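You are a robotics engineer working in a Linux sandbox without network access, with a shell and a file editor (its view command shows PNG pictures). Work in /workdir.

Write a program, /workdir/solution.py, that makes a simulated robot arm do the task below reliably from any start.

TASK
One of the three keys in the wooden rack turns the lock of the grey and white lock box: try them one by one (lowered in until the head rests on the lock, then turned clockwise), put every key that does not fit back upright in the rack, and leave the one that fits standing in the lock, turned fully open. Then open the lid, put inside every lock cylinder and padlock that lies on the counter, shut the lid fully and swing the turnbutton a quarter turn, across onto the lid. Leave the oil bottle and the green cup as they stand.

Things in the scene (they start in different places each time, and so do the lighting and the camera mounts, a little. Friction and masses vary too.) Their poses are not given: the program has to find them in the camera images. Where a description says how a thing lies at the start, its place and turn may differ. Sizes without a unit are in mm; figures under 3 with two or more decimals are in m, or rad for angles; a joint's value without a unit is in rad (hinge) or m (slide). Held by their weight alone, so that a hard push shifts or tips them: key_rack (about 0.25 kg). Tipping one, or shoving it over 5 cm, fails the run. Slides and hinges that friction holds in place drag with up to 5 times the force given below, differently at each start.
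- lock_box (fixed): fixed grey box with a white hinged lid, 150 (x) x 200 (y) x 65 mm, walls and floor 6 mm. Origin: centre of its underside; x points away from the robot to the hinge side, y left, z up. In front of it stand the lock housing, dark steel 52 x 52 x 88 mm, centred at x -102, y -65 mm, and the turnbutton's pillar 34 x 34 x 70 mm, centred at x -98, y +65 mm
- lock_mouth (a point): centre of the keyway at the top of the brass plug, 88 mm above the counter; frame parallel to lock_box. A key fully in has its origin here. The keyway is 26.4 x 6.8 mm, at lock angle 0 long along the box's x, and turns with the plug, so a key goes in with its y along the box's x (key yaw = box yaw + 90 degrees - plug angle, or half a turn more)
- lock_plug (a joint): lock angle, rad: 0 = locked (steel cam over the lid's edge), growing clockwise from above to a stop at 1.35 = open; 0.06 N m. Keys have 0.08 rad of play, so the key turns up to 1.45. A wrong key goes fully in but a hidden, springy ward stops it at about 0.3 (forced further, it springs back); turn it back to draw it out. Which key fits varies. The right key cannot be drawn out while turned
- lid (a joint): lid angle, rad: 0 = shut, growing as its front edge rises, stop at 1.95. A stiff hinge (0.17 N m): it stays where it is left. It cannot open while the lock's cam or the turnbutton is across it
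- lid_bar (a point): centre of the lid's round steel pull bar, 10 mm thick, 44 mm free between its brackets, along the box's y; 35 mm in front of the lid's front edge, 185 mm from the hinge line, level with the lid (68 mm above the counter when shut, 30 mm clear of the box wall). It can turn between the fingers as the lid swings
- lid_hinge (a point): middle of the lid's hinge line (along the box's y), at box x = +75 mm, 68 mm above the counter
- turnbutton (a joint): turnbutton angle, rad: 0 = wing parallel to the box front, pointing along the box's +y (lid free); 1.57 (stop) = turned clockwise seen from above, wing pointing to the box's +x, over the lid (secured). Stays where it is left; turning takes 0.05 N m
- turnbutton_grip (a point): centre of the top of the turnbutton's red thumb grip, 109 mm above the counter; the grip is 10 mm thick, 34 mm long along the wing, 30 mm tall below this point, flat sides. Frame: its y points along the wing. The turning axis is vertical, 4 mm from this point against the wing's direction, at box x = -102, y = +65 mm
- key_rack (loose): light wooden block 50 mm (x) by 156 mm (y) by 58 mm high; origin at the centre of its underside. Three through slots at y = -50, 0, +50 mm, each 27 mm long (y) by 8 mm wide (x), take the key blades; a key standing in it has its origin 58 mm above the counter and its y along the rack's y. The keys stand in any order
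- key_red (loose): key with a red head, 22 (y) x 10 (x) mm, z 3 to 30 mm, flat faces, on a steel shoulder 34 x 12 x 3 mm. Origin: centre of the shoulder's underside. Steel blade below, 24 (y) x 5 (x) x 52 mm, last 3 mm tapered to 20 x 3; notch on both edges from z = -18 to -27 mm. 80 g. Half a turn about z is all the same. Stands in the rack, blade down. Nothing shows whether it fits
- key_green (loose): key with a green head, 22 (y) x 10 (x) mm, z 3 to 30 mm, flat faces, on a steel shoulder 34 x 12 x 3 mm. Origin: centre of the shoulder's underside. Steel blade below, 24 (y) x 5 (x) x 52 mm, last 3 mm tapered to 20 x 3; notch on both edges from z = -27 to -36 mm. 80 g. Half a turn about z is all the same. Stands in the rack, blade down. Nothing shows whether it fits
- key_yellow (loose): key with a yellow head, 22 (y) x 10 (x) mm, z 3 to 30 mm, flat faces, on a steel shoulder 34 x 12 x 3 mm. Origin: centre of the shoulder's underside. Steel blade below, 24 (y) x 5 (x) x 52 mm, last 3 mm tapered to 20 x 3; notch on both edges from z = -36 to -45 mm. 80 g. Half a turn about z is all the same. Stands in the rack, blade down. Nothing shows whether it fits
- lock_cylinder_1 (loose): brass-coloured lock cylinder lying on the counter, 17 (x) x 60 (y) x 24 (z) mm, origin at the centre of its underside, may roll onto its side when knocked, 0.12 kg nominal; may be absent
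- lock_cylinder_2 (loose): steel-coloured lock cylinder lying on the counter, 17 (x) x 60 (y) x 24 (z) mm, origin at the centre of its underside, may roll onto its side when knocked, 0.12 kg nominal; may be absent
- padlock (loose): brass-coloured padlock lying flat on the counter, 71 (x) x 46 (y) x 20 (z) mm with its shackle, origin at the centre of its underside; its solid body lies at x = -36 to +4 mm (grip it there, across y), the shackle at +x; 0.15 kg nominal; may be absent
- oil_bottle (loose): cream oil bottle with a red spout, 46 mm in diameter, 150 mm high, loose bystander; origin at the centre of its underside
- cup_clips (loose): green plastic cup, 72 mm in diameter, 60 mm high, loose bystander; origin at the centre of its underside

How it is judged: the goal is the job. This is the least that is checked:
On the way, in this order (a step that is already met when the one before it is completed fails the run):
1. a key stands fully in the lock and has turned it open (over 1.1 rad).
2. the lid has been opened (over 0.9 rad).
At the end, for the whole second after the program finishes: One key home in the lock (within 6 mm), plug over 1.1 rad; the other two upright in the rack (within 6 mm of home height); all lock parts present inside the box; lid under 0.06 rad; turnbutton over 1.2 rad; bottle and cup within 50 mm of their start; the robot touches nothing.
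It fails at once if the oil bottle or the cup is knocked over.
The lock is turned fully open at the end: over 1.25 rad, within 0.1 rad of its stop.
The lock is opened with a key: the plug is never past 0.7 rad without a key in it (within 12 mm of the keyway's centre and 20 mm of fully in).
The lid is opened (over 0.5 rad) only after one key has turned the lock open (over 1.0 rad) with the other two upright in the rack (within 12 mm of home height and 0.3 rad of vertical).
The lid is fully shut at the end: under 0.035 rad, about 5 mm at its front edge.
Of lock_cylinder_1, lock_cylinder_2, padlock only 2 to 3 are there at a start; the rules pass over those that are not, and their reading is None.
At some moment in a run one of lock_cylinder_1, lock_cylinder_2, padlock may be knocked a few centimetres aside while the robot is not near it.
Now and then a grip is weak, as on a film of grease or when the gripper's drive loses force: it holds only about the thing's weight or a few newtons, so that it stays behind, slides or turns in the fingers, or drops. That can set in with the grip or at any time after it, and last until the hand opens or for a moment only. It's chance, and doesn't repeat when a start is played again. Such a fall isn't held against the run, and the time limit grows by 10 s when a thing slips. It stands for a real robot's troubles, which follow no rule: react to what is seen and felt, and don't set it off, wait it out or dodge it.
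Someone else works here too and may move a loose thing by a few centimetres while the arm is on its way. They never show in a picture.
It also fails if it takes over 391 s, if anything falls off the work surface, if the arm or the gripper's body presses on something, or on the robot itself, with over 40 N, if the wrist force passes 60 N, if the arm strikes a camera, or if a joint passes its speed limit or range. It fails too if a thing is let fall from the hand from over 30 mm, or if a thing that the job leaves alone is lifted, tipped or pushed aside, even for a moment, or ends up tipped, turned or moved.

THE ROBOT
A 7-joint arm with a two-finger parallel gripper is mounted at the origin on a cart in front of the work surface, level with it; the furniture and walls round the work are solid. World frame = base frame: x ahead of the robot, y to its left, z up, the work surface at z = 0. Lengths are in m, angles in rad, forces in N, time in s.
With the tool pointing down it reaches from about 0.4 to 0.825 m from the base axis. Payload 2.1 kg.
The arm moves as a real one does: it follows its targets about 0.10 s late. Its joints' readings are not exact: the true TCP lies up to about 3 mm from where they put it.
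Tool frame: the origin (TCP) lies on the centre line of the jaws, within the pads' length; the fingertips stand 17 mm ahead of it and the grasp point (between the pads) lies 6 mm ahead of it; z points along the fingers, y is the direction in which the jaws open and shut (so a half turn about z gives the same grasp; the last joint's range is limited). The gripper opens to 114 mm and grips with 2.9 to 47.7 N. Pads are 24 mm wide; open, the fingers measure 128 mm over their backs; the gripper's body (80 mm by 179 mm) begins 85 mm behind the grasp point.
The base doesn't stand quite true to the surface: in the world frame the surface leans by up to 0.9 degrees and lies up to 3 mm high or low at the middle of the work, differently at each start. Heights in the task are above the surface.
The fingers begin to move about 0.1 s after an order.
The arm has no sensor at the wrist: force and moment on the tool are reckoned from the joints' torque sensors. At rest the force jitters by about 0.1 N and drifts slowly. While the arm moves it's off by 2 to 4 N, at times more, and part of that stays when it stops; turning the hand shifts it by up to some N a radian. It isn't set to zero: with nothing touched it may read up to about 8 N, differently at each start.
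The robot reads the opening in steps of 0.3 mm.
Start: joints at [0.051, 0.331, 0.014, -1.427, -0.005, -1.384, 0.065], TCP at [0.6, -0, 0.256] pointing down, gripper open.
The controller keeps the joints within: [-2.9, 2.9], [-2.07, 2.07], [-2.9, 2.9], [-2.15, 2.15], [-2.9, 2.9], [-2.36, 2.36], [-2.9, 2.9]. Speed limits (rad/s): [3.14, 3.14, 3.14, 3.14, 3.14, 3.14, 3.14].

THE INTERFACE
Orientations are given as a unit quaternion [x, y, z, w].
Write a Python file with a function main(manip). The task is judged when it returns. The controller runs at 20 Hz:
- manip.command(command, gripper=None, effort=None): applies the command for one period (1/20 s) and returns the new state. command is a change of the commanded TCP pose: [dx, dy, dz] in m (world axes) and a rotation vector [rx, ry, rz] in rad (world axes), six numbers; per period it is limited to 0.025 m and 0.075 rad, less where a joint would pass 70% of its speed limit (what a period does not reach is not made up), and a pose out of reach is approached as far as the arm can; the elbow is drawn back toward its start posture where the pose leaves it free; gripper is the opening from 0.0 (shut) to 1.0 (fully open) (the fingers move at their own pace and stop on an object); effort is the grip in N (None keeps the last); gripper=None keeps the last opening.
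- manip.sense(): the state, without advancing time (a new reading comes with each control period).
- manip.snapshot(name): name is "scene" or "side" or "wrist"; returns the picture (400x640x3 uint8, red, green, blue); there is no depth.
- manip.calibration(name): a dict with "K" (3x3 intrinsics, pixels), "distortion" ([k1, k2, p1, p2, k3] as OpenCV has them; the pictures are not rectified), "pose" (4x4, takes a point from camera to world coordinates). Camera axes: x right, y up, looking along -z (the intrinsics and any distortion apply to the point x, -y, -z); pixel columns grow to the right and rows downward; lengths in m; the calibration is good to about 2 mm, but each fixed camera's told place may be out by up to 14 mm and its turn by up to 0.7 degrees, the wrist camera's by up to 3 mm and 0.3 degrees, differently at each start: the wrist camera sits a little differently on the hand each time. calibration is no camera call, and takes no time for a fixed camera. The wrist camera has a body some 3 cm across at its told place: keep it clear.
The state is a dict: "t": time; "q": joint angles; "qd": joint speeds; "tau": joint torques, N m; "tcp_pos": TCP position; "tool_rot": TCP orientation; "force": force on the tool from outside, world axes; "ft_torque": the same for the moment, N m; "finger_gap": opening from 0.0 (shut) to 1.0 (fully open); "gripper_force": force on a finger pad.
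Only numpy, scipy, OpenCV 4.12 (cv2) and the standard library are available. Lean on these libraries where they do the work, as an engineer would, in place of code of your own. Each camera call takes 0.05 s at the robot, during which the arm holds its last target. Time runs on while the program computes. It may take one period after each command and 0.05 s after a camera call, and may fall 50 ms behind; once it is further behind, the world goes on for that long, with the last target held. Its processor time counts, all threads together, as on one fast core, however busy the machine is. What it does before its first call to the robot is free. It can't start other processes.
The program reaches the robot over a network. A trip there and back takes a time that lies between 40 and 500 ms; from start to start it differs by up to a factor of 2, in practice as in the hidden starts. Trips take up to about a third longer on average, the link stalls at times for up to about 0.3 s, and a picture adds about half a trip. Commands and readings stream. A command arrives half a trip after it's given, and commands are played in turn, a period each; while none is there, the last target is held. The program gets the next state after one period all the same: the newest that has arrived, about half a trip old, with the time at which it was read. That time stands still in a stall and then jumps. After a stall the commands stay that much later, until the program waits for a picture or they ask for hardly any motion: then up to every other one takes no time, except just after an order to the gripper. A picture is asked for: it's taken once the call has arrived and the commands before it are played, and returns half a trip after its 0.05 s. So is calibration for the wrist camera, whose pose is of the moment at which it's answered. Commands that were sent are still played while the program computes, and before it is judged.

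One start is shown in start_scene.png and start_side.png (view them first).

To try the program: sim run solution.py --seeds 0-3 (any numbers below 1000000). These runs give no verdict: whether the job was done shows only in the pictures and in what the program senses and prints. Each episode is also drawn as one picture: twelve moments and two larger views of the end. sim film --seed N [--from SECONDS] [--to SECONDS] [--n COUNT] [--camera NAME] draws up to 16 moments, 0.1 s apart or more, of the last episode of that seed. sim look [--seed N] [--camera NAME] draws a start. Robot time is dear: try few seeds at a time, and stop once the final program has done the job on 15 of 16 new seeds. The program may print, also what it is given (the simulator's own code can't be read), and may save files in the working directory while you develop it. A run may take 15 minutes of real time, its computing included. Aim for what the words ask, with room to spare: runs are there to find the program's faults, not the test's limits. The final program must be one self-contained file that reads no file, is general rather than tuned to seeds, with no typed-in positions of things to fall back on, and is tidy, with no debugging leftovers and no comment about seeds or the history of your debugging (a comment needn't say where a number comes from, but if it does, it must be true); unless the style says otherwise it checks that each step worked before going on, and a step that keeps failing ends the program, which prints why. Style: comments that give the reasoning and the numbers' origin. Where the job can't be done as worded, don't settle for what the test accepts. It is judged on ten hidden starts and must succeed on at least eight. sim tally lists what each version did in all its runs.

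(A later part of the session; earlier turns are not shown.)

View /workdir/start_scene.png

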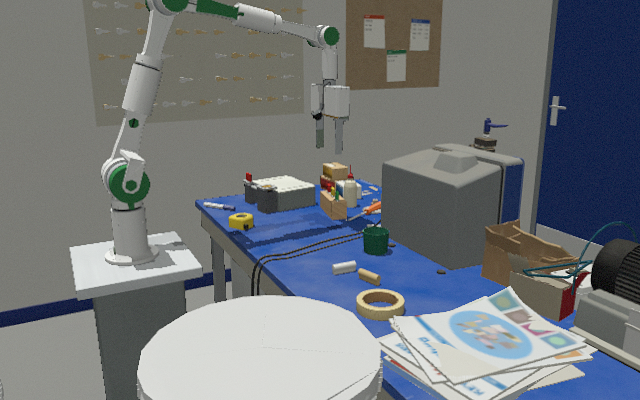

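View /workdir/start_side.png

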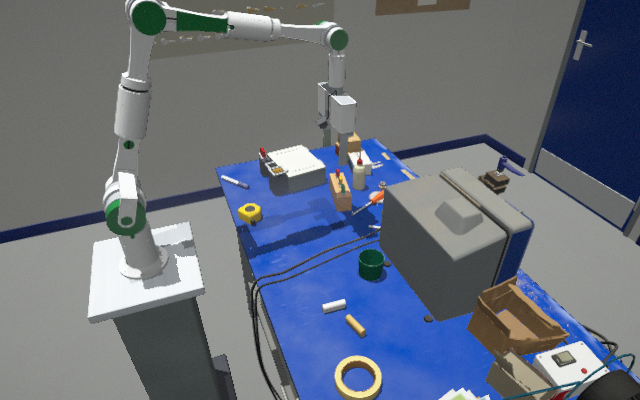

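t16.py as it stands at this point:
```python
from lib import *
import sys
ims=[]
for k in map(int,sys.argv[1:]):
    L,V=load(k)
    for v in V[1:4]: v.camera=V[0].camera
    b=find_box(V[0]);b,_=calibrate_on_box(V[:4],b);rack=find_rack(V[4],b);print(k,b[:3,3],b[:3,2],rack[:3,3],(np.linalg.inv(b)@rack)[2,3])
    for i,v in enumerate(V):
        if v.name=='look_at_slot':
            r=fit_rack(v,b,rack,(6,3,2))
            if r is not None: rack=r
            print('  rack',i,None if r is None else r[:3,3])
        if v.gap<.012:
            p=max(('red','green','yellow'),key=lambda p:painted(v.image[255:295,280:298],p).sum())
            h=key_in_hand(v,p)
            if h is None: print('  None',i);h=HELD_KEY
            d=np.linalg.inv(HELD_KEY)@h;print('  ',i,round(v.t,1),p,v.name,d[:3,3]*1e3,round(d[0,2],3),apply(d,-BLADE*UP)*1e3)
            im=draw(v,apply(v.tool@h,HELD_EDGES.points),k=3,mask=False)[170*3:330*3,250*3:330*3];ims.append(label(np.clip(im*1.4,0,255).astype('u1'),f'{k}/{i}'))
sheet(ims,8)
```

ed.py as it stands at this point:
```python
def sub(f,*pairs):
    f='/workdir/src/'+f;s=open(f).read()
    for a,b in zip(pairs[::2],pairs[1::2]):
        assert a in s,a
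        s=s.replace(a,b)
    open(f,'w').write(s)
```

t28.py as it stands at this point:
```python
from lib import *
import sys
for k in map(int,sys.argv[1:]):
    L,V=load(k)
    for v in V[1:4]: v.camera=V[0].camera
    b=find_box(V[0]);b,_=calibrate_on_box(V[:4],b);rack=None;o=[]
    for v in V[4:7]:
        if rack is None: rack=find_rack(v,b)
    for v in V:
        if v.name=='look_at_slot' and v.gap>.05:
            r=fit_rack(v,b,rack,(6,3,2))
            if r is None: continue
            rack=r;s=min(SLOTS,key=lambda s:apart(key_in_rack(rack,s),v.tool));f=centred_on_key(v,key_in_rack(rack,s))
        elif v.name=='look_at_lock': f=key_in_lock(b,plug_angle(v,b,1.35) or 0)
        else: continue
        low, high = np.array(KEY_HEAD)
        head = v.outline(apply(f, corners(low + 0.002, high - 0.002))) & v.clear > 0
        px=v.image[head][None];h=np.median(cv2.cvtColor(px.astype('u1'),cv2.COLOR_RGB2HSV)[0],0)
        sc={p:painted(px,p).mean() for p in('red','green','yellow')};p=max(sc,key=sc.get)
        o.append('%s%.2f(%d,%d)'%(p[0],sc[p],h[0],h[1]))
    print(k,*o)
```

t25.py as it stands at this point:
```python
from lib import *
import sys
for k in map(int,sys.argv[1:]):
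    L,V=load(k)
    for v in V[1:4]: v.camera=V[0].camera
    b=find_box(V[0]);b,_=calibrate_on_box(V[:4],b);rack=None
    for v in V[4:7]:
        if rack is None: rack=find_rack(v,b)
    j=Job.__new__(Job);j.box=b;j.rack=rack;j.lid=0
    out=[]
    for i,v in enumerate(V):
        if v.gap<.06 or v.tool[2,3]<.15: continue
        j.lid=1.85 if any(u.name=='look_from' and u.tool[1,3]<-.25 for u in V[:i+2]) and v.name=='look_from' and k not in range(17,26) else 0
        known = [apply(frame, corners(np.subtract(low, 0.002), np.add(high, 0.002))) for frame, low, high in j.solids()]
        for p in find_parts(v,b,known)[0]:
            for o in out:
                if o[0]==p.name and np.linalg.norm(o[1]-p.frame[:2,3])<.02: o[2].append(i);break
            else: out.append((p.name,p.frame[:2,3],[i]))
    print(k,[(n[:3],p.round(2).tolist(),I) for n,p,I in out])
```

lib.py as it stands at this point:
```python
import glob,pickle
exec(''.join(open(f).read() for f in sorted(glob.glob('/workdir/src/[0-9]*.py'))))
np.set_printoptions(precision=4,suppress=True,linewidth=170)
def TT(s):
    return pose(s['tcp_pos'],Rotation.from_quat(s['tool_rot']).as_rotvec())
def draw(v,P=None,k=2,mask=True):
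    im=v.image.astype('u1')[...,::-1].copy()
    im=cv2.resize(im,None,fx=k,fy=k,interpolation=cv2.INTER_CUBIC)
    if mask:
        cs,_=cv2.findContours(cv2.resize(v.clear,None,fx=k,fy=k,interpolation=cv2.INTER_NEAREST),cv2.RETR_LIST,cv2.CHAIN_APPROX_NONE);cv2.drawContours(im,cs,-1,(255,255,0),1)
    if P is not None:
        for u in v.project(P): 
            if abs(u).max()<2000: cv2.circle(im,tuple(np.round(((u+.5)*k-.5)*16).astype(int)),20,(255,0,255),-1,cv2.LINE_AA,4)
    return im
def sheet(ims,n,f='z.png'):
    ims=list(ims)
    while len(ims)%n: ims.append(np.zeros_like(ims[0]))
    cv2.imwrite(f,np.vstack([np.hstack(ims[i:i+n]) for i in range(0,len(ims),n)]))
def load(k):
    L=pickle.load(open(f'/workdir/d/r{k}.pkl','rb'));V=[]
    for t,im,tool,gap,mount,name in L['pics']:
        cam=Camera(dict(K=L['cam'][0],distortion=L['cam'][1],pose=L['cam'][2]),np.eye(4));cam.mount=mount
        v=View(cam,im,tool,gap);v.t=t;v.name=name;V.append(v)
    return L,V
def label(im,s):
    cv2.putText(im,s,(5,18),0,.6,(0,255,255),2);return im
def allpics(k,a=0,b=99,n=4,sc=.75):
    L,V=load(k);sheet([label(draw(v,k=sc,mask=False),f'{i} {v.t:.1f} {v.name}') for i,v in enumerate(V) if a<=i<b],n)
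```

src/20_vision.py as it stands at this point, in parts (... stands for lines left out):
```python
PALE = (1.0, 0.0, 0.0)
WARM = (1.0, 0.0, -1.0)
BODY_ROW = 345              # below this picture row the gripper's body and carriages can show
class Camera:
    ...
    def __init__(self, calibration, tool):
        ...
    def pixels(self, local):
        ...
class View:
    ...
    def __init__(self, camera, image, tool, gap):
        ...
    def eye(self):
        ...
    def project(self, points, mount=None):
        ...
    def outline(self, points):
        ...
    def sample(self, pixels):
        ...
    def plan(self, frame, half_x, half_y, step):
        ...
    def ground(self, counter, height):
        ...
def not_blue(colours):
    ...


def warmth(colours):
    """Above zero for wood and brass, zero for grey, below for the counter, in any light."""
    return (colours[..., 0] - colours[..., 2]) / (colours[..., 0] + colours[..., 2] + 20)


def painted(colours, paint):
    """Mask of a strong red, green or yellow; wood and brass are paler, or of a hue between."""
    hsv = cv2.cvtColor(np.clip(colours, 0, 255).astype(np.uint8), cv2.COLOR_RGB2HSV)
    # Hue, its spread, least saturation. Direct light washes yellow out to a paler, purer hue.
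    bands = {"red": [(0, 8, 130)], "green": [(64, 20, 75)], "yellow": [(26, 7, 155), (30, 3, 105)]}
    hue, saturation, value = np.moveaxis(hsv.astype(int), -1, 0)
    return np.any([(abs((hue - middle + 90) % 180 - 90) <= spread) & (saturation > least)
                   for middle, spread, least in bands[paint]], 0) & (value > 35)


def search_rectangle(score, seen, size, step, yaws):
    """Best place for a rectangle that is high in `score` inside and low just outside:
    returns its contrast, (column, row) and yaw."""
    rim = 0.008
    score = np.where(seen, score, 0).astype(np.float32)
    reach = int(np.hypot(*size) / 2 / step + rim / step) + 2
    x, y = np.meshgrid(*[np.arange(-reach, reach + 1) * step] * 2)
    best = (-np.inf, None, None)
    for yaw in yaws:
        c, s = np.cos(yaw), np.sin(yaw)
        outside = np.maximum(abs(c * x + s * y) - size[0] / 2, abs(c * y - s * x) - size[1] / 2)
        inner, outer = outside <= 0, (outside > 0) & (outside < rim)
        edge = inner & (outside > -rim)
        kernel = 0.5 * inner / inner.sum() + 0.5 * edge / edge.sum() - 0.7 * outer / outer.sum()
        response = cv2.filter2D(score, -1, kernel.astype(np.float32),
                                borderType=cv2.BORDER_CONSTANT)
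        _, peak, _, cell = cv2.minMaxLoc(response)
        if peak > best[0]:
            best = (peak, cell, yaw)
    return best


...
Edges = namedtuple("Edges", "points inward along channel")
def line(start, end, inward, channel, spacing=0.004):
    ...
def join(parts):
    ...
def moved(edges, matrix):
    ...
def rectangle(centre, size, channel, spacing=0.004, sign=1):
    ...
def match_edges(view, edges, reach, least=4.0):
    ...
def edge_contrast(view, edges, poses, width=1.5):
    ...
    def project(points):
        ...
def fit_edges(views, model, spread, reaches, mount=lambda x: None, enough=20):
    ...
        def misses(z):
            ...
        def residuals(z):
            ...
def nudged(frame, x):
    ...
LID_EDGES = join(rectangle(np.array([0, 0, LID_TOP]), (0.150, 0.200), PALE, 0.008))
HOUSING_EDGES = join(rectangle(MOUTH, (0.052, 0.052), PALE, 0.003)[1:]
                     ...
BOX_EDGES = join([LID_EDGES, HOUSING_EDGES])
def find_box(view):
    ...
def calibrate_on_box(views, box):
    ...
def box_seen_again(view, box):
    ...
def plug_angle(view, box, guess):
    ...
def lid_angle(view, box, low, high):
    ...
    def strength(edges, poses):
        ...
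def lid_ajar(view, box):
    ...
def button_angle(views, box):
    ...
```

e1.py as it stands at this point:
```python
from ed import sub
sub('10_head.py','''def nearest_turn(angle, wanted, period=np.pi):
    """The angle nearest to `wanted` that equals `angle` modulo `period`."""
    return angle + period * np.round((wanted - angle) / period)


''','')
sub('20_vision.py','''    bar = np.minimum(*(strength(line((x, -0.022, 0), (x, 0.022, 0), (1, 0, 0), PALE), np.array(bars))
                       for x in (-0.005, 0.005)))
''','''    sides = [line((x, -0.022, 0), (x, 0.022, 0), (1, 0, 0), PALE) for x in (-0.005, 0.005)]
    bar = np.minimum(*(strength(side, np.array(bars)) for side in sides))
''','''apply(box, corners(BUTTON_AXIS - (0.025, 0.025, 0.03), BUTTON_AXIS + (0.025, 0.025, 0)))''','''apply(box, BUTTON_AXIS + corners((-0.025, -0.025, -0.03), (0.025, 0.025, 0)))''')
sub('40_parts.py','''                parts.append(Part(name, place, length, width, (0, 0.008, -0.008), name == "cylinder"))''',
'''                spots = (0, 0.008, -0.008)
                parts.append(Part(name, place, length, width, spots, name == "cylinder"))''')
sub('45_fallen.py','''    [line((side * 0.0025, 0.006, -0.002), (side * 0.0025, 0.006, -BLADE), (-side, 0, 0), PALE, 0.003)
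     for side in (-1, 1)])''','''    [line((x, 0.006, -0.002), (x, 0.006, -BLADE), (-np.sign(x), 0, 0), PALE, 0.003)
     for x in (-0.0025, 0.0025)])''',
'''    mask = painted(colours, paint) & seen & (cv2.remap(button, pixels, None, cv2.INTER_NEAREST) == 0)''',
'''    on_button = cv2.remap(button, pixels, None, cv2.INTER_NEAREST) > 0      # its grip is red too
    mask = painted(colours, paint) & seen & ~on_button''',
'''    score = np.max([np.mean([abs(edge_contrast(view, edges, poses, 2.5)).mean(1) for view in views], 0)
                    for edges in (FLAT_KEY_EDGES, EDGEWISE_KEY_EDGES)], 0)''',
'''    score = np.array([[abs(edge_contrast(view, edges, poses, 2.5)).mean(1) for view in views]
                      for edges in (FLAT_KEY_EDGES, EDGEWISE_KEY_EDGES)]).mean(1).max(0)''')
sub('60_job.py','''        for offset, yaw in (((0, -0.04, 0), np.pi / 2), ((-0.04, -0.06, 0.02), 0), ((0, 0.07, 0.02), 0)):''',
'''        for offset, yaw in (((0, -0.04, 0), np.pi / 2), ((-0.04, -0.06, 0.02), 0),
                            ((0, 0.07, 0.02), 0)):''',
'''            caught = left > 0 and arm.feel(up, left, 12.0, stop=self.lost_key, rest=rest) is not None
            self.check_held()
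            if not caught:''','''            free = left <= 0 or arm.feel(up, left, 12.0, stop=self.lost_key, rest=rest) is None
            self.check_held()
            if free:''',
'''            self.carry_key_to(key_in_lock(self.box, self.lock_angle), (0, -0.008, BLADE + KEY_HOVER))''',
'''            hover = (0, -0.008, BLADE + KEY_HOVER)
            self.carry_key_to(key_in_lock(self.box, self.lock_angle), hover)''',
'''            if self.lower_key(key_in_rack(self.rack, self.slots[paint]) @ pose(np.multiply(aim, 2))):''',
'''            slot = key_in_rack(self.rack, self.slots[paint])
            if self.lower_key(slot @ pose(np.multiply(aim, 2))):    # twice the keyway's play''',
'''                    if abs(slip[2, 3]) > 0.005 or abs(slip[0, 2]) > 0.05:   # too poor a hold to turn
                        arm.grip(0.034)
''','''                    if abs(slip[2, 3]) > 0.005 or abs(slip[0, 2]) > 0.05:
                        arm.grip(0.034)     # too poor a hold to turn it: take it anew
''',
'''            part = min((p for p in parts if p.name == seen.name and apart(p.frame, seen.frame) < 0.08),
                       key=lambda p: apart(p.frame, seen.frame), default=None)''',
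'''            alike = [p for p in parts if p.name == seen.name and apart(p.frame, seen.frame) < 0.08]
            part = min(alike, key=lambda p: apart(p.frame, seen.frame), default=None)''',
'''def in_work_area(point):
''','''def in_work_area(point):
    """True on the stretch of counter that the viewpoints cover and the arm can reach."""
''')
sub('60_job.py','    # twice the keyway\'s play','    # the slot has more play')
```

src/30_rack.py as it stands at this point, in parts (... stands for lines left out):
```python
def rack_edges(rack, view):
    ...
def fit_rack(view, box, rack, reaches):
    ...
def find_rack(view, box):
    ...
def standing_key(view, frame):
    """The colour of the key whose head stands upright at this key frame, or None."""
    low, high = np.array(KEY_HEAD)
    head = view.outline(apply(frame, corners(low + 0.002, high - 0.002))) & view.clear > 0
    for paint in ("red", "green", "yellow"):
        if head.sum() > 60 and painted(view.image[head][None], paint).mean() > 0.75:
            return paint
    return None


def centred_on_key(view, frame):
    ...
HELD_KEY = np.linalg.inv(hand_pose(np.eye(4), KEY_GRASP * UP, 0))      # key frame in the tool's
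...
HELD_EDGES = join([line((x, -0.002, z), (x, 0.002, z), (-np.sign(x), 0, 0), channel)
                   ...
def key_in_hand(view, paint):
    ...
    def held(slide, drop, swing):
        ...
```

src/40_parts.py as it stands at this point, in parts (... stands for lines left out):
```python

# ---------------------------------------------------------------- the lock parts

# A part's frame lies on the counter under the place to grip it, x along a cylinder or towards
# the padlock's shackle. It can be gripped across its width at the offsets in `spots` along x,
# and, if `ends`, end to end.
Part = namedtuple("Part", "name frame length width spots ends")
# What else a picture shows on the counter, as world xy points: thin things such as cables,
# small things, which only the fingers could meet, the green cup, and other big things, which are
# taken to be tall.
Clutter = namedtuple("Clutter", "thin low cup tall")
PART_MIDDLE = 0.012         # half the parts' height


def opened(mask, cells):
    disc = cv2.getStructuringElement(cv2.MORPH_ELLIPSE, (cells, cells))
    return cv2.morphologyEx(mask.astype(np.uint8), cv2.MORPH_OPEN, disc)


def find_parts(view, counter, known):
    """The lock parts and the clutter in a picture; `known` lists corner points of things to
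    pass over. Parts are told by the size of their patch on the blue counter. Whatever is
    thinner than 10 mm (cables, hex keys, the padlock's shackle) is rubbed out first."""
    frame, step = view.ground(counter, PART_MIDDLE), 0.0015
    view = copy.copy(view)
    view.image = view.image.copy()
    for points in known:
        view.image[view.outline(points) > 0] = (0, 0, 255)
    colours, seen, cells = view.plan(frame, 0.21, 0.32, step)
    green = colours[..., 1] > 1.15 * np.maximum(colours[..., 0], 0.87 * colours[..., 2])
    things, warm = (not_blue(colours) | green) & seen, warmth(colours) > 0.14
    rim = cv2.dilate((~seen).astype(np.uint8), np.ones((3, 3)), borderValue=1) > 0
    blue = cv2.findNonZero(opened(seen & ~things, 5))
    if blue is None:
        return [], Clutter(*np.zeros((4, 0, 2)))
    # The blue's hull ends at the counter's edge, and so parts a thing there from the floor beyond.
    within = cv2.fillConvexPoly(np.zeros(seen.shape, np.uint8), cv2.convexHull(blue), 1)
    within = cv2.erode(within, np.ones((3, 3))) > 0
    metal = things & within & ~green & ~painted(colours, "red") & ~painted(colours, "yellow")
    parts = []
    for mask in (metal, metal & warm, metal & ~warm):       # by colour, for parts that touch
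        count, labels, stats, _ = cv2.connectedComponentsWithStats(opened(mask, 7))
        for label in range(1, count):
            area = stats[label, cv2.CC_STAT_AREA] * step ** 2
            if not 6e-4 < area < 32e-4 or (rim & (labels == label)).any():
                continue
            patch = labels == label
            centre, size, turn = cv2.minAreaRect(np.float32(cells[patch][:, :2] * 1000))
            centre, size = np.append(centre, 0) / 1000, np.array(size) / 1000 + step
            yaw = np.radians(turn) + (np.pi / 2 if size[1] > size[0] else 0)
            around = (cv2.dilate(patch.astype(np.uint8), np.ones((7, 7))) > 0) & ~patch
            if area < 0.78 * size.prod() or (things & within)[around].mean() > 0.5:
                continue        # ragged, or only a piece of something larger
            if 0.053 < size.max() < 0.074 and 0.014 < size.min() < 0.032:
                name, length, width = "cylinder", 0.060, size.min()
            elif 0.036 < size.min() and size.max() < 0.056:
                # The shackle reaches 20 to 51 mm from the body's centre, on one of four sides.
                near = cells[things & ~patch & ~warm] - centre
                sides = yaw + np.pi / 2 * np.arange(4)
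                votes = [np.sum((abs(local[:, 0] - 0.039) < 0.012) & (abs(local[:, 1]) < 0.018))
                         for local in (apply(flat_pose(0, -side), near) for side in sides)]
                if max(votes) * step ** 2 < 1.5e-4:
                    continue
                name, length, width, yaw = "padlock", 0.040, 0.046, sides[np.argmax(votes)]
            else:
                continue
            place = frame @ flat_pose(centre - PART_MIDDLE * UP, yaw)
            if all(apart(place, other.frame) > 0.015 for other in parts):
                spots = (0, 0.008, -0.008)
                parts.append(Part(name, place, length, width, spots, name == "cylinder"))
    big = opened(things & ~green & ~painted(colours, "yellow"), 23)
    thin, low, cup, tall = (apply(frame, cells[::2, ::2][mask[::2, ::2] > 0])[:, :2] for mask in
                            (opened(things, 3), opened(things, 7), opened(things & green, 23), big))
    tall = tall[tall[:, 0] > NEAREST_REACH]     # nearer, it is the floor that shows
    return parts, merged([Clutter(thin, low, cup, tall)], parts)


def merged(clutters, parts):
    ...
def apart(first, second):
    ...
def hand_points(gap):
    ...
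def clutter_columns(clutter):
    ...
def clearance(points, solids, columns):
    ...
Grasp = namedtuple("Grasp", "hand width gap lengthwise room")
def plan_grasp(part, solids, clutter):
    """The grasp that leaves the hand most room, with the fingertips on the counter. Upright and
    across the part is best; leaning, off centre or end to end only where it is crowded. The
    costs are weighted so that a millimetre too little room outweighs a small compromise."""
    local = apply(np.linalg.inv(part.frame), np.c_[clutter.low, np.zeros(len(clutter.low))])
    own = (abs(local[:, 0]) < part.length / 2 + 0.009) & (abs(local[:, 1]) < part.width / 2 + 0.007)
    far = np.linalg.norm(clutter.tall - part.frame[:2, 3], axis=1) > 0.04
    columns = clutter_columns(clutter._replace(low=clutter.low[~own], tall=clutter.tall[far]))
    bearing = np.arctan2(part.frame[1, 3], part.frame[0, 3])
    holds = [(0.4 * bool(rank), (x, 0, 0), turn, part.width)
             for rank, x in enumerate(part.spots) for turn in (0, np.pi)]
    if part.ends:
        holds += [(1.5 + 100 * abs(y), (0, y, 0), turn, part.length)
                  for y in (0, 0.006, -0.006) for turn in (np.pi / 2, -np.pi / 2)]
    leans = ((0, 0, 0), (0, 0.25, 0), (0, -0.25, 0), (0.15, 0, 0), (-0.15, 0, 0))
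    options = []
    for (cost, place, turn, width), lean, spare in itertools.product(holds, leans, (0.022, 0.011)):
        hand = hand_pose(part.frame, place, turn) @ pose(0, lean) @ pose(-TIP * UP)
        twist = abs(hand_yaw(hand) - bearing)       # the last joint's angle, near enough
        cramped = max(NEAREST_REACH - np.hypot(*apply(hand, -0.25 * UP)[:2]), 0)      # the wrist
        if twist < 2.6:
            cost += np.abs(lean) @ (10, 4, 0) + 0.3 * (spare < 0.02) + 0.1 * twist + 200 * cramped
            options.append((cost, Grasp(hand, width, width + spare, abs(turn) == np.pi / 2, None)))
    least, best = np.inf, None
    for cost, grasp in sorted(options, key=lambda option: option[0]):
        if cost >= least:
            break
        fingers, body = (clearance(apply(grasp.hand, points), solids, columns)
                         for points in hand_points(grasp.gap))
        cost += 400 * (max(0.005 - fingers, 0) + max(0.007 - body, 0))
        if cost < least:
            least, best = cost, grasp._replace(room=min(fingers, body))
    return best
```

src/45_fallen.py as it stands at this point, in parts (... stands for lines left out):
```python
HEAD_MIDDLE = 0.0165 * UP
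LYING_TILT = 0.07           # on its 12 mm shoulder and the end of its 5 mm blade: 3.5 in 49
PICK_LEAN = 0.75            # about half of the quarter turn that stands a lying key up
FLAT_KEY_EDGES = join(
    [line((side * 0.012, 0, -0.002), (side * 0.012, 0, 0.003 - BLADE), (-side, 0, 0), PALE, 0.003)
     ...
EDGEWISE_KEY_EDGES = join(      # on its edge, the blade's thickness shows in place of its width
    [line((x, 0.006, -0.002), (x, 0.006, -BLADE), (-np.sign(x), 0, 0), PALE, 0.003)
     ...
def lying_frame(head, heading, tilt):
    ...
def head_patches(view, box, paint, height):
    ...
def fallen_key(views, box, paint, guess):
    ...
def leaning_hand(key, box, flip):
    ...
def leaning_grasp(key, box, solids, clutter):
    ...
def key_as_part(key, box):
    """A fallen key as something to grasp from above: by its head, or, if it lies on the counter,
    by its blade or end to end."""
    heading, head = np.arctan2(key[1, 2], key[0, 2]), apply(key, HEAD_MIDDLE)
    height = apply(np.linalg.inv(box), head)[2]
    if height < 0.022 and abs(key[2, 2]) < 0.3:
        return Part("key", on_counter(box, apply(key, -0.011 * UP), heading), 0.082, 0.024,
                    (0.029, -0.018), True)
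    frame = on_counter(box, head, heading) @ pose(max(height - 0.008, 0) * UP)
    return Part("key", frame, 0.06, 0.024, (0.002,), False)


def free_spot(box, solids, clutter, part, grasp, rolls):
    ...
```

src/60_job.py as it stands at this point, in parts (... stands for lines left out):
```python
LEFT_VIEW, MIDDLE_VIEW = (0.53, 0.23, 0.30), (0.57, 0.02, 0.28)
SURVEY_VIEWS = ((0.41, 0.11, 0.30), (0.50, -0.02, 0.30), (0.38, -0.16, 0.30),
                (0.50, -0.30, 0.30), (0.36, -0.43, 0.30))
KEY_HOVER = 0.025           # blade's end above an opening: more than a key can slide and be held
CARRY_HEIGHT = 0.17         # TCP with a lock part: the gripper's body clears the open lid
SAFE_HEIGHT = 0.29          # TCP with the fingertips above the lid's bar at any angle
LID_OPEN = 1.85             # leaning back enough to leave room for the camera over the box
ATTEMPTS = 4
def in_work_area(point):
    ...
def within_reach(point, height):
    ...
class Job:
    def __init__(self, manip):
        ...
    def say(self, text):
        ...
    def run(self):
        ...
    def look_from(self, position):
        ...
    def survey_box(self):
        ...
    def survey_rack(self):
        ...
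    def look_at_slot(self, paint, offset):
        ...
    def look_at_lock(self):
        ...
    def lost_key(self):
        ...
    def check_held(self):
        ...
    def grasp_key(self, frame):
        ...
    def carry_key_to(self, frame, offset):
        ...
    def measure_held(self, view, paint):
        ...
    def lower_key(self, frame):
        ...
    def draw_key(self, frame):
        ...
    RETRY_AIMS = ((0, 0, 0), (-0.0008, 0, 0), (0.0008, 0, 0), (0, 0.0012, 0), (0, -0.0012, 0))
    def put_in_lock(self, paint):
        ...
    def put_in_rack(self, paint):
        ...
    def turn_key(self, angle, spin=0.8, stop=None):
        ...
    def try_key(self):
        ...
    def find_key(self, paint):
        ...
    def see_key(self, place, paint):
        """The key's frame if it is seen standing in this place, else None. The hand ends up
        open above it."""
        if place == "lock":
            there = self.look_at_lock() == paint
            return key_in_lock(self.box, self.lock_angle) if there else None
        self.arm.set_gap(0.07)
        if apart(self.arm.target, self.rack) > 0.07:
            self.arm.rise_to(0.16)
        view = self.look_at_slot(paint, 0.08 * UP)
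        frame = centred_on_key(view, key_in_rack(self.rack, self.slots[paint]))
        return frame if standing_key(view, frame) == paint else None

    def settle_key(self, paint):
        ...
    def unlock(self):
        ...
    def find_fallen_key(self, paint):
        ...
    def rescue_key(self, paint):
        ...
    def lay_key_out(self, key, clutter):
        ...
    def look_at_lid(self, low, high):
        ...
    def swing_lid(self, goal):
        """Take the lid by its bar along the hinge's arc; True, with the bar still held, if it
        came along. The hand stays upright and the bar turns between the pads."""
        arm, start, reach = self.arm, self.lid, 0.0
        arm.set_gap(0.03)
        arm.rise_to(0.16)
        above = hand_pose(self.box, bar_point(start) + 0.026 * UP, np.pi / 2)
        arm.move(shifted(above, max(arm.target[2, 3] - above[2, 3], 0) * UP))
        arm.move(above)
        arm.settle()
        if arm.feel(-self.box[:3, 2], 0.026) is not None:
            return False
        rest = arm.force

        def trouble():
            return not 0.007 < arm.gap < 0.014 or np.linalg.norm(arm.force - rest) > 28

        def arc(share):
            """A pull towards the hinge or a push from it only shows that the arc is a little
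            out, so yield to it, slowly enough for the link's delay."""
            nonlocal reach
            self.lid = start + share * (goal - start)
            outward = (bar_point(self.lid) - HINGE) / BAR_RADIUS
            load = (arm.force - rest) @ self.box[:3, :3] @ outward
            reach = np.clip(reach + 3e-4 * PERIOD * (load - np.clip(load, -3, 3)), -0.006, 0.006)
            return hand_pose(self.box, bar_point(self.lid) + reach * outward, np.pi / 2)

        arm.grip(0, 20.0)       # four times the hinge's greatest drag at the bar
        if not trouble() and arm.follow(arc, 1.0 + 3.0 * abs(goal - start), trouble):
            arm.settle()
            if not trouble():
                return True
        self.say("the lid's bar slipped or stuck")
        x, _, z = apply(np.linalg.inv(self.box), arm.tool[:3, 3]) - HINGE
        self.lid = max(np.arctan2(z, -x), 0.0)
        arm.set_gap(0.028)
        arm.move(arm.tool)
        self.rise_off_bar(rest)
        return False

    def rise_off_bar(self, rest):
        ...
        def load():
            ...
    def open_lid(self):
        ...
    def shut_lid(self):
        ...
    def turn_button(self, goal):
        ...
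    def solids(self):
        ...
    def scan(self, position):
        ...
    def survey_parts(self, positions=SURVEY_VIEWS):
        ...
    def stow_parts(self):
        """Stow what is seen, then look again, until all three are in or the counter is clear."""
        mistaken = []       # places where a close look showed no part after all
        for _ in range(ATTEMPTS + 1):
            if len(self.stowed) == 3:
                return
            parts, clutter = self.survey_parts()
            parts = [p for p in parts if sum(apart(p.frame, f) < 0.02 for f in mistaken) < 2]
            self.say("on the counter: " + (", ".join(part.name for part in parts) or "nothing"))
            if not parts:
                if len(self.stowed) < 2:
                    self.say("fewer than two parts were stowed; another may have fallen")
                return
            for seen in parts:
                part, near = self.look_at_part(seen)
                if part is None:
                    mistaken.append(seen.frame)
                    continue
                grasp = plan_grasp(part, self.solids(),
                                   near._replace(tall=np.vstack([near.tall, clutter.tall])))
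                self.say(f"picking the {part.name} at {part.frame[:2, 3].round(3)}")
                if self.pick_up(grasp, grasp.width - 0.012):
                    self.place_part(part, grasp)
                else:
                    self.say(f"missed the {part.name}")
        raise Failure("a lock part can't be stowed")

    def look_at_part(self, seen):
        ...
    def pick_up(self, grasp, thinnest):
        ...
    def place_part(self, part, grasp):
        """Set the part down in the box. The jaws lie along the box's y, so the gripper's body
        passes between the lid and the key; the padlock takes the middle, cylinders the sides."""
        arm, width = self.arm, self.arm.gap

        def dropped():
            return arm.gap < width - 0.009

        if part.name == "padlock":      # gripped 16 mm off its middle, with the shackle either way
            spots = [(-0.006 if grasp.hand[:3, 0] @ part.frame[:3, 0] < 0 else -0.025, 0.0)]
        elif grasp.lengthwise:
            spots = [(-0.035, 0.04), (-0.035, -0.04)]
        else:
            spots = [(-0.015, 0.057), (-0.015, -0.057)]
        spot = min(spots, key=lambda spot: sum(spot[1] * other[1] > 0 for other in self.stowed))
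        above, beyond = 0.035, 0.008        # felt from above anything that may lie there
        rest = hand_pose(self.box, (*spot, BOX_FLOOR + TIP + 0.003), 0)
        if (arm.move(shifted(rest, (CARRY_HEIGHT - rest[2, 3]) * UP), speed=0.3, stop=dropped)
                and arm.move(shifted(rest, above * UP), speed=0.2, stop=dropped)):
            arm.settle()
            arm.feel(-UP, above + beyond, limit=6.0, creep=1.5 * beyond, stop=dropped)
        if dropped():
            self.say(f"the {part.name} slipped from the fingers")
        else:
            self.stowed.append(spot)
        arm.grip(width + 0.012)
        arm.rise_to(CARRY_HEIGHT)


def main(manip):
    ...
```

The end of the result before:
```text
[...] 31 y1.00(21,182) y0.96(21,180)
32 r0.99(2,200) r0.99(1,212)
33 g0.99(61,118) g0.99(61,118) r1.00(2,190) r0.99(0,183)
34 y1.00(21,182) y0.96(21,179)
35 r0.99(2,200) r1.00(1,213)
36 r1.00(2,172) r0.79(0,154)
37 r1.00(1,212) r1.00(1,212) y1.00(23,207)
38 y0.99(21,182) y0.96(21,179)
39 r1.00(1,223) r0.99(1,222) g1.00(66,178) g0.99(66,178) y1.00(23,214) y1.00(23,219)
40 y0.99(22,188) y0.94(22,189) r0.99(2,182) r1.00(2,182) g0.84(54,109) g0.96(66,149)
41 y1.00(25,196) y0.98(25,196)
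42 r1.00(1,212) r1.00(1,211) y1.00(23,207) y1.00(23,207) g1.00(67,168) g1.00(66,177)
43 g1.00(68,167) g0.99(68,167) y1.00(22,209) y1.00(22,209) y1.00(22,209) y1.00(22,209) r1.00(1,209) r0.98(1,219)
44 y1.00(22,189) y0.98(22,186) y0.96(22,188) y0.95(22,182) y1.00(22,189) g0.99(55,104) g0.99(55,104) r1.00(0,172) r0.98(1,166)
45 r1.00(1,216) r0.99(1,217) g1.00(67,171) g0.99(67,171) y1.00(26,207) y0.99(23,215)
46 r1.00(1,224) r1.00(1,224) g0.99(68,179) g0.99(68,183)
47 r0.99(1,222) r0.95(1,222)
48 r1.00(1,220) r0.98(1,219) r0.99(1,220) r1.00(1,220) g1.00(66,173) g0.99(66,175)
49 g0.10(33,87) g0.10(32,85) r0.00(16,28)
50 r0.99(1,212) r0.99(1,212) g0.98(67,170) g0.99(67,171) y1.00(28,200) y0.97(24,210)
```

```bash
cd /workdir && python3 t16.py 27 40 43 44 > a.txt 2>&1; cat > e1.py <<'EOF'
from ed import sub
s=open('src/20_vision.py').read()
old=s[s.index('def painted('):s.index('def search_rectangle')]
sub('20_vision.py',old,'''# Ranges of hue, saturation and value, measured in wrist pictures. Glare from sunlit wood turns
# green to a dull olive, and direct light washes yellow out.
PAINTS = {"red": [((0, 110, 35), (7, 255, 255)), ((172, 110, 35), (179, 255, 255))],
          "green": [((44, 75, 35), (84, 255, 255)), ((26, 50, 35), (60, 135, 190))],
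          "yellow": [((19, 155, 35), (33, 255, 255)), ((27, 105, 230), (33, 255, 255))]}


def painted(colours, paint):
    """Mask of a strong red, green or yellow; wood and brass are paler, or of a hue between."""
    hsv = cv2.cvtColor(np.clip(colours, 0, 255).astype(np.uint8), cv2.COLOR_RGB2HSV)
    return np.any([cv2.inRange(hsv, low, high) for low, high in PAINTS[paint]], 0)


''')
sub('20_vision.py','Glare from sunlit wood','Glare from brightly lit wood')
sub('20_vision.py','''# Ranges of hue, saturation and value, measured in wrist pictures. Glare from brightly lit wood turns
# green''','''# Ranges of hue, saturation and value, measured in wrist pictures. Glare from brightly lit wood
# turns green''')
sub('30_rack.py','''    for paint in ("red", "green", "yellow"):
        if head.sum() > 60 and painted(view.image[head][None], paint).mean() > 0.75:''','''    for paint in PAINTS:
        if head.sum() > 60 and painted(view.image[head][None], paint).mean() > 0.62:''')
s=open('src/40_parts.py').read()
old=s[s.index('            if 0.053 < size.max()'):s.index('    big = opened')]
sub('40_parts.py',old,'''            if 0.053 < size.max() < 0.074 and 0.014 < size.min() < 0.032:
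                name, length, width, ends = "cylinder", 0.060, size.min(), (0, 0.060)
            elif 0.031 < size.min() and 0.040 < size.max() < 0.056 and warm[patch].mean() > 0.4:
                name, length, width, ends = "padlock", 0.040, 0.046, (0.0155, 0.071)
                # The shackle shows on one side, or failing that is behind something known.
                sides = (shackle_side(cells[where] - centre, yaw, step)
                         for where in (things & ~patch & ~warm, hidden))
                yaw = next((side for side in sides if side is not None), None)
                if yaw is None:
                    continue
            else:
                continue
            place = frame @ flat_pose(centre - PART_MIDDLE * UP, yaw)
            if all(apart(place, other.frame) > 0.015 for other in parts):
                parts.append(Part(name, place, length, width, (0, 0.008, -0.008), ends))
''',
'''    for points in known:
        view.image[view.outline(points) > 0] = (0, 0, 255)
    colours, seen, cells = view.plan(frame, 0.21, 0.32, step)
''','''    for points in known:
        view.image[view.outline(points) > 0] = (0, 0, 255)
    colours, seen, cells = view.plan(frame, 0.21, 0.32, step)
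    hidden = colours[..., 2] - colours[..., 1] > 250
''',
'''def find_parts(view''','''def shackle_side(points, yaw, step):
    """Which of the four sides of a padlock's body the points (cells of size `step`, about the
    body's centre) suggest for the shackle, which reaches 20 to 51 mm out; None if too few do."""
    sides = yaw + np.pi / 2 * np.arange(4)
    votes = [np.sum((abs(local[:, 0] - 0.039) < 0.012) & (abs(local[:, 1]) < 0.018))
             for local in (apply(flat_pose(0, -side), points) for side in sides)]
    return sides[np.argmax(votes)] if max(votes) * step ** 2 > 1.5e-4 else None


def find_parts(view''',
'''# and, if `ends`, end to end.''','''# and end to end if `ends` gives the offset of its middle and its whole length.''',
'''        holds += [(1.5 + 100 * abs(y), (0, y, 0), turn, part.length)''','''        middle, span = part.ends
        holds += [(1.5 + 100 * abs(y), (middle, y, 0), turn, span)''')
sub('45_fallen.py','(0.029, -0.018), True)','(0.029, -0.018), (0, 0.082))','(0.002,), False)','(0.002,), None)')
sub('60_job.py','self.pick_up(grasp, grasp.width - 0.012)','self.pick_up(grasp, min(grasp.width, part.length) - 0.012)',
'''        if part.name == "padlock":      # gripped''','''        if part.name == "padlock" and grasp.lengthwise:
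            spots = [(-0.015, 0.0)]
        elif part.name == "padlock":    # gripped''',
'''        arm.rise_to(0.16)
        above = hand_pose(self.box, bar_point(start) + 0.026 * UP, np.pi / 2)
        arm.move(shifted(above, max(arm.target[2, 3] - above[2, 3], 0) * UP))
''','''        above = hand_pose(self.box, bar_point(start) + 0.026 * UP, np.pi / 2)
        arm.rise_to(max(0.16, above[2, 3] + 0.015))
        arm.move(shifted(above, (arm.target[2, 3] - above[2, 3]) * UP))
''')
EOF
python3 e1.py; python3 t28.py 26 28 40 44 49 50; python3 t16.py 27 40 43 44 > b.txt 2>&1; paste -d'\n' a.txt b.txt | head -40; python3 t25.py 9 11 14 16 17 20 22 23 $(seq 37 50)
```

```text
26 r0.99(2,172) r0.87(0,154)
28 y0.99(22,188) y1.00(22,189) r0.99(2,182) r0.99(2,182) g0.95(54,108) g0.97(66,147)
40 y0.99(22,188) y0.94(22,189) r0.99(2,182) r1.00(2,182) g0.96(54,109) g0.97(66,149)
44 y1.00(22,189) y0.98(22,186) y0.96(22,188) y0.95(22,182) y1.00(22,189) g1.00(55,104) g1.00(55,104) r1.00(0,172) r0.99(1,166)
49 g0.89(33,87) g0.86(32,85) r0.00(16,28)
50 r0.99(1,212) r0.99(1,212) g0.99(67,170) g1.00(67,171) y1.00(28,200) y0.97(24,210)
27 [0.5794 0.2694 0.0014] [0.0055 0.0045 1.    ] [0.5806 0.0197 0.0035] 0.0009420475805172052
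27 [0.5794 0.2694 0.0014] [0.0055 0.0045 1.    ] [0.5806 0.0197 0.0035] 0.0009420475805172052
  rack 5 [0.581  0.0197 0.003 ]
  rack 5 [0.581  0.0197 0.003 ]
   6 27.3 yellow put_in_lock [-0.1134  0.     -0.8512] 0.003 [ -0.2564   0.     -52.851 ]
   6 27.3 yellow put_in_lock [-0.1134  0.     -0.8512] 0.003 [ -0.2564   0.     -52.851 ]
  rack 7 [0.5797 0.0197 0.0029]
  rack 7 [0.5797 0.0197 0.0029]
   7 42.4 yellow look_at_slot [-0.0688 -0.     -1.8823] -0.003 [  0.0805   0.     -53.8821]
   7 42.4 yellow look_at_slot [-0.0538 -0.     -1.8688] -0.003 [  0.0849  -0.     -53.8686]
  rack 8 [0.5797 0.0193 0.0029]
  rack 8 [0.5797 0.0193 0.0029]
  rack 9 [0.5794 0.0197 0.0031]
  rack 9 [0.5794 0.0197 0.0031]
   10 60.8 green put_in_lock [-0.1     0.     -1.0352] -0.001 [ -0.0691   0.     -53.0352]
   10 60.8 green put_in_lock [-0.0867 -0.     -1.0319] -0.0 [ -0.0627  -0.     -53.0319]
  rack 11 [0.5768 0.0199 0.003 ]
  rack 11 [0.5768 0.0199 0.003 ]
   11 77.5 green look_at_slot [ 0.1303  0.     -2.6309] -0.009 [  0.5781   0.     -54.6289]
   11 77.5 green look_at_slot [ 0.2106  0.     -2.4064] -0.008 [  0.6064  -0.     -54.4049]
  rack 12 [0.5768 0.0198 0.0031]
  rack 12 [0.5768 0.0198 0.0031]
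  rack 13 [0.5768 0.019  0.0032]
  rack 13 [0.5768 0.019  0.0032]
   14 95.3 red put_in_lock [-0.1452  0.      0.2331] 0.007 [ -0.4976   0.     -51.7657]
   14 95.3 red put_in_lock [-0.1847 -0.      0.1906] 0.006 [ -0.5113  -0.     -51.8084]
40 [0.5841 0.3022 0.0023] [ 0.0006 -0.0133  0.9999] [ 0.5122  0.0365 -0.0002] 0.0009646881535737247
40 [0.5841 0.3022 0.0023] [ 0.0006 -0.0133  0.9999] [ 0.5122  0.0365 -0.0002] 0.0009646881535737247
  rack 5 [ 0.5135  0.0369 -0.0005]
  rack 5 [ 0.5135  0.0369 -0.0005]
   6 29.2 yellow put_in_lock [-0.1118  0.     -0.8833] 0.002 [ -0.2373   0.     -52.8831]
   6 29.2 yellow put_in_lock [-0.1134  0.     -0.8738] 0.002 [ -0.2349   0.     -52.8736]
  rack 7 [ 0.5138  0.0368 -0.0008]
  rack 7 [ 0.5138  0.0368 -0.0008]
   7 47.2 yellow look_at_slot [-0.8868  0.      2.6733] -0.017 [ -0.0241   0.     -49.3195]
   7 47.2 yellow look_at_slot [-0.8868  0.      2.6733] -0.017 [ -0.0241   0.     -49.3195]
  rack 8 [ 0.517   0.0374 -0.0005]
  rack 8 [ 0.517   0.0374 -0.0005]
  rack 9 [ 0.517   0.0375 -0.0005]
  rack 9 [ 0.517   0.0375 -0.0005]
9 [('cyl', [0.52, -0.02], [0, 2, 4]), ('cyl', [0.48, 0.04], [8, 11]), ('cyl', [0.49, -0.37], [9, 10])]
11 [('pad', [0.47, 0.06], [2, 4, 8, 12]), ('cyl', [0.32, -0.35], [9, 11]), ('cyl', [0.52, -0.3], [9, 10])]
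14 [('pad', [0.52, 0.0], [0, 2, 4]), ('pad', [0.53, 0.07], [11, 12, 15]), ('cyl', [0.34, -0.4], [13, 14])]
16 [('pad', [0.45, -0.03], [0, 5]), ('pad', [0.39, 0.01], [9, 13, 14]), ('cyl', [0.51, -0.36], [10]), ('cyl', [0.49, -0.37], [11, 12])]
17 [('pad', [0.43, 0.04], [4]), ('pad', [0.45, 0.06], [6, 8, 9, 10, 11]), ('cyl', [0.38, -0.3], [9, 11, 12])]
20 [('cyl', [0.47, 0.0], [0, 4, 6, 8, 9, 10, 11, 12, 13, 14, 15, 16, 17, 18, 19, 20, 21, 23, 24]), ('cyl', [0.34, 0.34], [21]), ('pad', [0.48, -0.47], [22])]
22 [('pad', [0.43, 0.04], [4]), ('pad', [0.48, 0.05], [7, 9, 10, 13, 15, 16, 19, 21, 22, 25, 27, 28, 31]), ('cyl', [0.38, -0.3], [13, 14, 19, 20, 25, 26, 31, 32])]
23 [('pad', [0.45, -0.04], [0, 4]), ('pad', [0.5, -0.08], [12, 13]), ('cyl', [0.45, -0.34], [13])]
37 []
38 [('cyl', [0.47, 0.0], [0, 4, 8, 9, 10, 15]), ('pad', [0.48, -0.47], [11, 12, 14]), ('cyl', [0.34, -0.41], [12, 13])]
39 [('cyl', [0.43, -0.09], [16, 17, 18, 21])]
40 [('pad', [0.45, -0.04], [0, 4]), ('pad', [0.5, -0.07], [16, 17, 18, 19, 23]), ('cyl', [0.41, -0.44], [18, 20, 21, 22]), ('cyl', [0.45, -0.34], [18, 19, 20, 21])]
41 [('cyl', [0.42, -0.43], [10, 12]), ('pad', [0.36, -0.35], [10, 11, 12, 13]), ('cyl', [0.4, -0.41], [13, 14, 15])]
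42 [('pad', [0.48, -0.42], [18, 19, 20, 23]), ('cyl', [0.36, -0.37], [18, 19, 20]), ('cyl', [0.39, -0.35], [21, 22])]
43 [('cyl', [0.55, -0.07], [0, 4, 5, 19, 20, 22, 25]), ('pad', [0.47, -0.32], [21, 22, 23, 24])]
44 [('cyl', [0.49, -0.03], [0, 4, 20, 21, 25]), ('cyl', [0.51, -0.03], [19]), ('pad', [0.48, -0.32], [21, 22, 23, 24])]
45 [('cyl', [0.57, -0.08], [4, 18, 20, 24]), ('pad', [0.37, -0.35], [19, 20, 21, 23]), ('cyl', [0.48, -0.49], [20, 21, 22])]
46 [('cyl', [0.5, 0.02], [0, 4, 12, 13, 14, 18]), ('cyl', [0.33, -0.38], [14, 15, 16, 17])]
47 [('pad', [0.46, -0.31], [11, 13, 16]), ('cyl', [0.59, -0.43], [12]), ('cyl', [0.55, -0.44], [14, 15])]
48 [('cyl', [0.45, 0.0], [2, 4, 14, 15, 16, 21]), ('cyl', [0.42, -0.3], [15, 16, 17, 18, 19, 20]), ('pad', [0.47, -0.36], [16, 17, 18, 19])]
49 [('cyl', [0.46, -0.03], [0, 4, 9, 12, 13, 14, 15]), ('cyl', [0.37, -0.35], [15, 16, 17]), ('pad', [0.45, -0.29], [15, 16, 17])]
50 [('pad', [0.45, 0.07], [4, 16, 17, 18, 23, 24, 25]), ('cyl', [0.4, -0.36], [18, 19, 20]), ('cyl', [0.38, -0.36], [21, 22])]
```

```bash
cd /workdir && cat > t29.py <<'EOF'
from lib import *
L,V=load(48)
for v in V[1:4]: v.camera=V[0].camera
b=find_box(V[0]);b,_=calibrate_on_box(V[:4],b)
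L,V=load(27);b=find_box(V[0]);v=V[17];P=find_parts(v,b,[])[0];pad=[p for p in P if p.name=='padlock'][0]
rng=np.random.default_rng(0);res=[];ims=[]
padm=v.outline(apply(pad.frame,corners((-.02,-.023,.01),(.051,.023,.01))))
col=v.image[tuple(v.project(pad.frame[:3,3][None])[0].astype(int)[::-1])]
for n in range(60):
    a,y=rng.uniform(0,6.28,2)
    for d in np.arange(.02,.1,.001):
        f=pad.frame@flat_pose((d*np.cos(a),d*np.sin(a),0),y)
        if not (v.outline(apply(f,corners((-.03,-.0085,.01),(.03,.0085,.01))))&padm).any():break
    w=copy.copy(v);w.image=v.image.copy();w.image[v.outline(apply(f,corners((-.03,-.0085,0),(.03,.0085,.022))))>0]=col
    Q=[p for p in find_parts(w,b,[])[0] if apart(p.frame,pad.frame)<.1]
    ok=[p for p in Q if apart(p.frame,pad.frame if p.name=='padlock' else f)<.006]
    res.append((len(ok)>0,len(Q)>len(ok)))
print(np.mean(res,0))
EOF
python3 t29.py; python3 t25.py $(seq 9 50) > a.txt; python3 - <<'EOF'
from ed import sub
sub('40_parts.py','''    for mask in (metal, metal & warm, metal & ~warm):       # by colour, for parts that touch
        count, labels, stats, _ = cv2.connectedComponentsWithStats(opened(mask, 7))
''','''    # Parts that touch are parted by colour, or by rubbing out what is under 16 or 28 mm wide.
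    for mask, neck in ((metal, 7), (metal & warm, 7), (metal & ~warm, 7), (metal, 11), (metal, 19)):
        count, labels, stats, _ = cv2.connectedComponentsWithStats(opened(mask, neck))
''')
EOF
python3 t29.py; python3 t25.py $(seq 9 50) > b.txt; diff a.txt b.txt
```

```text
[0.4667 0.    ]
[0.9 0. ]
7c7
< 15 [('pad', [0.44, -0.09], [16, 17, 20]), ('cyl', [0.52, -0.38], [17, 19]), ('cyl', [0.38, -0.38], [17, 18])]
---
> 15 [('cyl', [0.52, 0.49], [0]), ('pad', [0.44, -0.09], [16, 17, 20]), ('cyl', [0.52, -0.38], [17, 19]), ('cyl', [0.38, -0.38], [17, 18])]
13c13
< 21 [('cyl', [0.49, -0.03], [0, 4, 9, 12, 13, 14, 15, 16, 17, 18, 19, 20, 21, 22]), ('cyl', [0.51, -0.26], [14, 15, 16, 20, 21, 22]), ('pad', [0.46, -0.35], [16, 22])]
---
> 21 [('cyl', [0.49, -0.03], [0, 4, 9, 12, 13, 14, 15, 16, 17, 18, 19, 20, 21, 22]), ('cyl', [0.51, -0.26], [14, 15, 16, 20, 21, 22]), ('pad', [0.46, -0.35], [16, 22]), ('cyl', [0.44, -0.53], [16])]
16,17c16,17
< 24 [('cyl', [0.47, 0.0], [0, 4, 6, 8, 9, 10, 11, 12, 14, 16, 17, 18, 21]), ('pad', [0.51, -0.49], [13]), ('pad', [0.48, -0.47], [14, 19])]
< 25 [('cyl', [0.49, -0.03], [0, 4, 9, 10, 11, 12, 13, 14, 15, 16, 17, 18, 19]), ('pad', [0.46, -0.35], [13, 19]), ('cyl', [0.52, -0.29], [13]), ('cyl', [0.51, -0.26], [18, 19])]
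---
> 24 [('cyl', [0.47, 0.0], [0, 4, 6, 8, 9, 10, 11, 12, 14, 16, 17, 18, 21]), ('pad', [0.51, -0.49], [13]), ('pad', [0.48, -0.47], [14, 15, 19]), ('cyl', [0.44, -0.53], [19])]
> 25 [('cyl', [0.49, -0.03], [0, 4, 9, 10, 11, 12, 13, 14, 15, 16, 17, 18, 19]), ('pad', [0.46, -0.35], [13, 19]), ('cyl', [0.52, -0.29], [13]), ('cyl', [0.51, -0.27], [17, 18, 19])]
20c20
< 28 [('pad', [0.45, -0.04], [0, 4]), ('pad', [0.5, -0.08], [16, 17, 19]), ('cyl', [0.45, -0.34], [17, 18]), ('cyl', [0.4, -0.44], [18])]
---
> 28 [('pad', [0.45, -0.04], [0, 4]), ('pad', [0.5, -0.08], [16, 17, 19]), ('cyl', [0.45, -0.34], [17, 18]), ('cyl', [0.4, -0.44], [18]), ('cyl', [0.53, 0.49], [24])]
23,24c23,24
< 31 [('cyl', [0.47, 0.0], [0, 4, 9, 12]), ('pad', [0.48, -0.47], [10, 11]), ('cyl', [0.34, -0.41], [11]), ('pad', [0.43, 0.07], [12, 13, 15])]
< 32 [('cyl', [0.52, -0.02], [0, 2, 4]), ('cyl', [0.48, 0.03], [8, 9, 12]), ('cyl', [0.49, -0.37], [10, 11]), ('cyl', [0.54, 0.03], [12, 13, 15])]
---
> 31 [('cyl', [0.47, 0.0], [0, 4, 9, 12]), ('pad', [0.48, -0.47], [10, 11]), ('cyl', [0.34, -0.41], [11]), ('pad', [0.43, 0.07], [12, 13, 15]), ('cyl', [0.44, -0.53], [14, 17])]
> 32 [('cyl', [0.52, -0.02], [0, 2, 4]), ('cyl', [0.48, 0.03], [8, 9, 12]), ('cyl', [0.49, -0.37], [10, 11]), ('cyl', [0.54, 0.03], [12, 13, 15]), ('cyl', [0.44, -0.53], [14])]
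30c30
< 38 [('cyl', [0.47, 0.0], [0, 4, 8, 9, 10, 15]), ('pad', [0.48, -0.47], [11, 12, 14]), ('cyl', [0.34, -0.41], [12, 13])]
---
> 38 [('cyl', [0.47, 0.0], [0, 4, 8, 9, 10, 15]), ('cyl', [0.34, -0.41], [10, 12, 13]), ('pad', [0.48, -0.47], [11, 12, 14])]
32c32
< 40 [('pad', [0.45, -0.04], [0, 4]), ('pad', [0.5, -0.07], [16, 17, 18, 19, 23]), ('cyl', [0.41, -0.44], [18, 20, 21, 22]), ('cyl', [0.45, -0.34], [18, 19, 20, 21])]
---
> 40 [('pad', [0.45, -0.04], [0, 4]), ('pad', [0.5, -0.07], [16, 17, 18, 19, 23]), ('cyl', [0.41, -0.44], [18, 20, 21, 22]), ('cyl', [0.45, -0.34], [18, 19, 20, 21]), ('cyl', [0.53, 0.49], [26])]
35,36c35,36
< 43 [('cyl', [0.55, -0.07], [0, 4, 5, 19, 20, 22, 25]), ('pad', [0.47, -0.32], [21, 22, 23, 24])]
< 44 [('cyl', [0.49, -0.03], [0, 4, 20, 21, 25]), ('cyl', [0.51, -0.03], [19]), ('pad', [0.48, -0.32], [21, 22, 23, 24])]
---
> 43 [('cyl', [0.55, -0.07], [0, 4, 5, 19, 20, 22, 25]), ('pad', [0.47, -0.32], [21, 22, 23, 24]), ('cyl', [0.44, -0.53], [22])]
> 44 [('cyl', [0.49, -0.03], [0, 4, 20, 21, 22, 25]), ('cyl', [0.51, -0.03], [19]), ('pad', [0.48, -0.32], [20, 21, 22, 23, 24])]
40c40
< 48 [('cyl', [0.45, 0.0], [2, 4, 14, 15, 16, 21]), ('cyl', [0.42, -0.3], [15, 16, 17, 18, 19, 20]), ('pad', [0.47, -0.36], [16, 17, 18, 19])]
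---
> 48 [('cyl', [0.42, -0.02], [0]), ('cyl', [0.45, 0.0], [2, 4, 14, 15, 16, 21]), ('cyl', [0.42, -0.3], [15, 16, 17, 18, 19, 20]), ('pad', [0.47, -0.36], [16, 17, 18, 19]), ('cyl', [0.33, 0.35], [24])]
42c42
< 50 [('pad', [0.45, 0.07], [4, 16, 17, 18, 23, 24, 25]), ('cyl', [0.4, -0.36], [18, 19, 20]), ('cyl', [0.38, -0.36], [21, 22])]
---
> 50 [('pad', [0.45, 0.07], [4, 16, 17, 18, 23, 24, 25]), ('cyl', [0.4, -0.36], [18, 19, 20]), ('cyl', [0.44, -0.53], [19]), ('cyl', [0.38, -0.36], [21, 22])]
```

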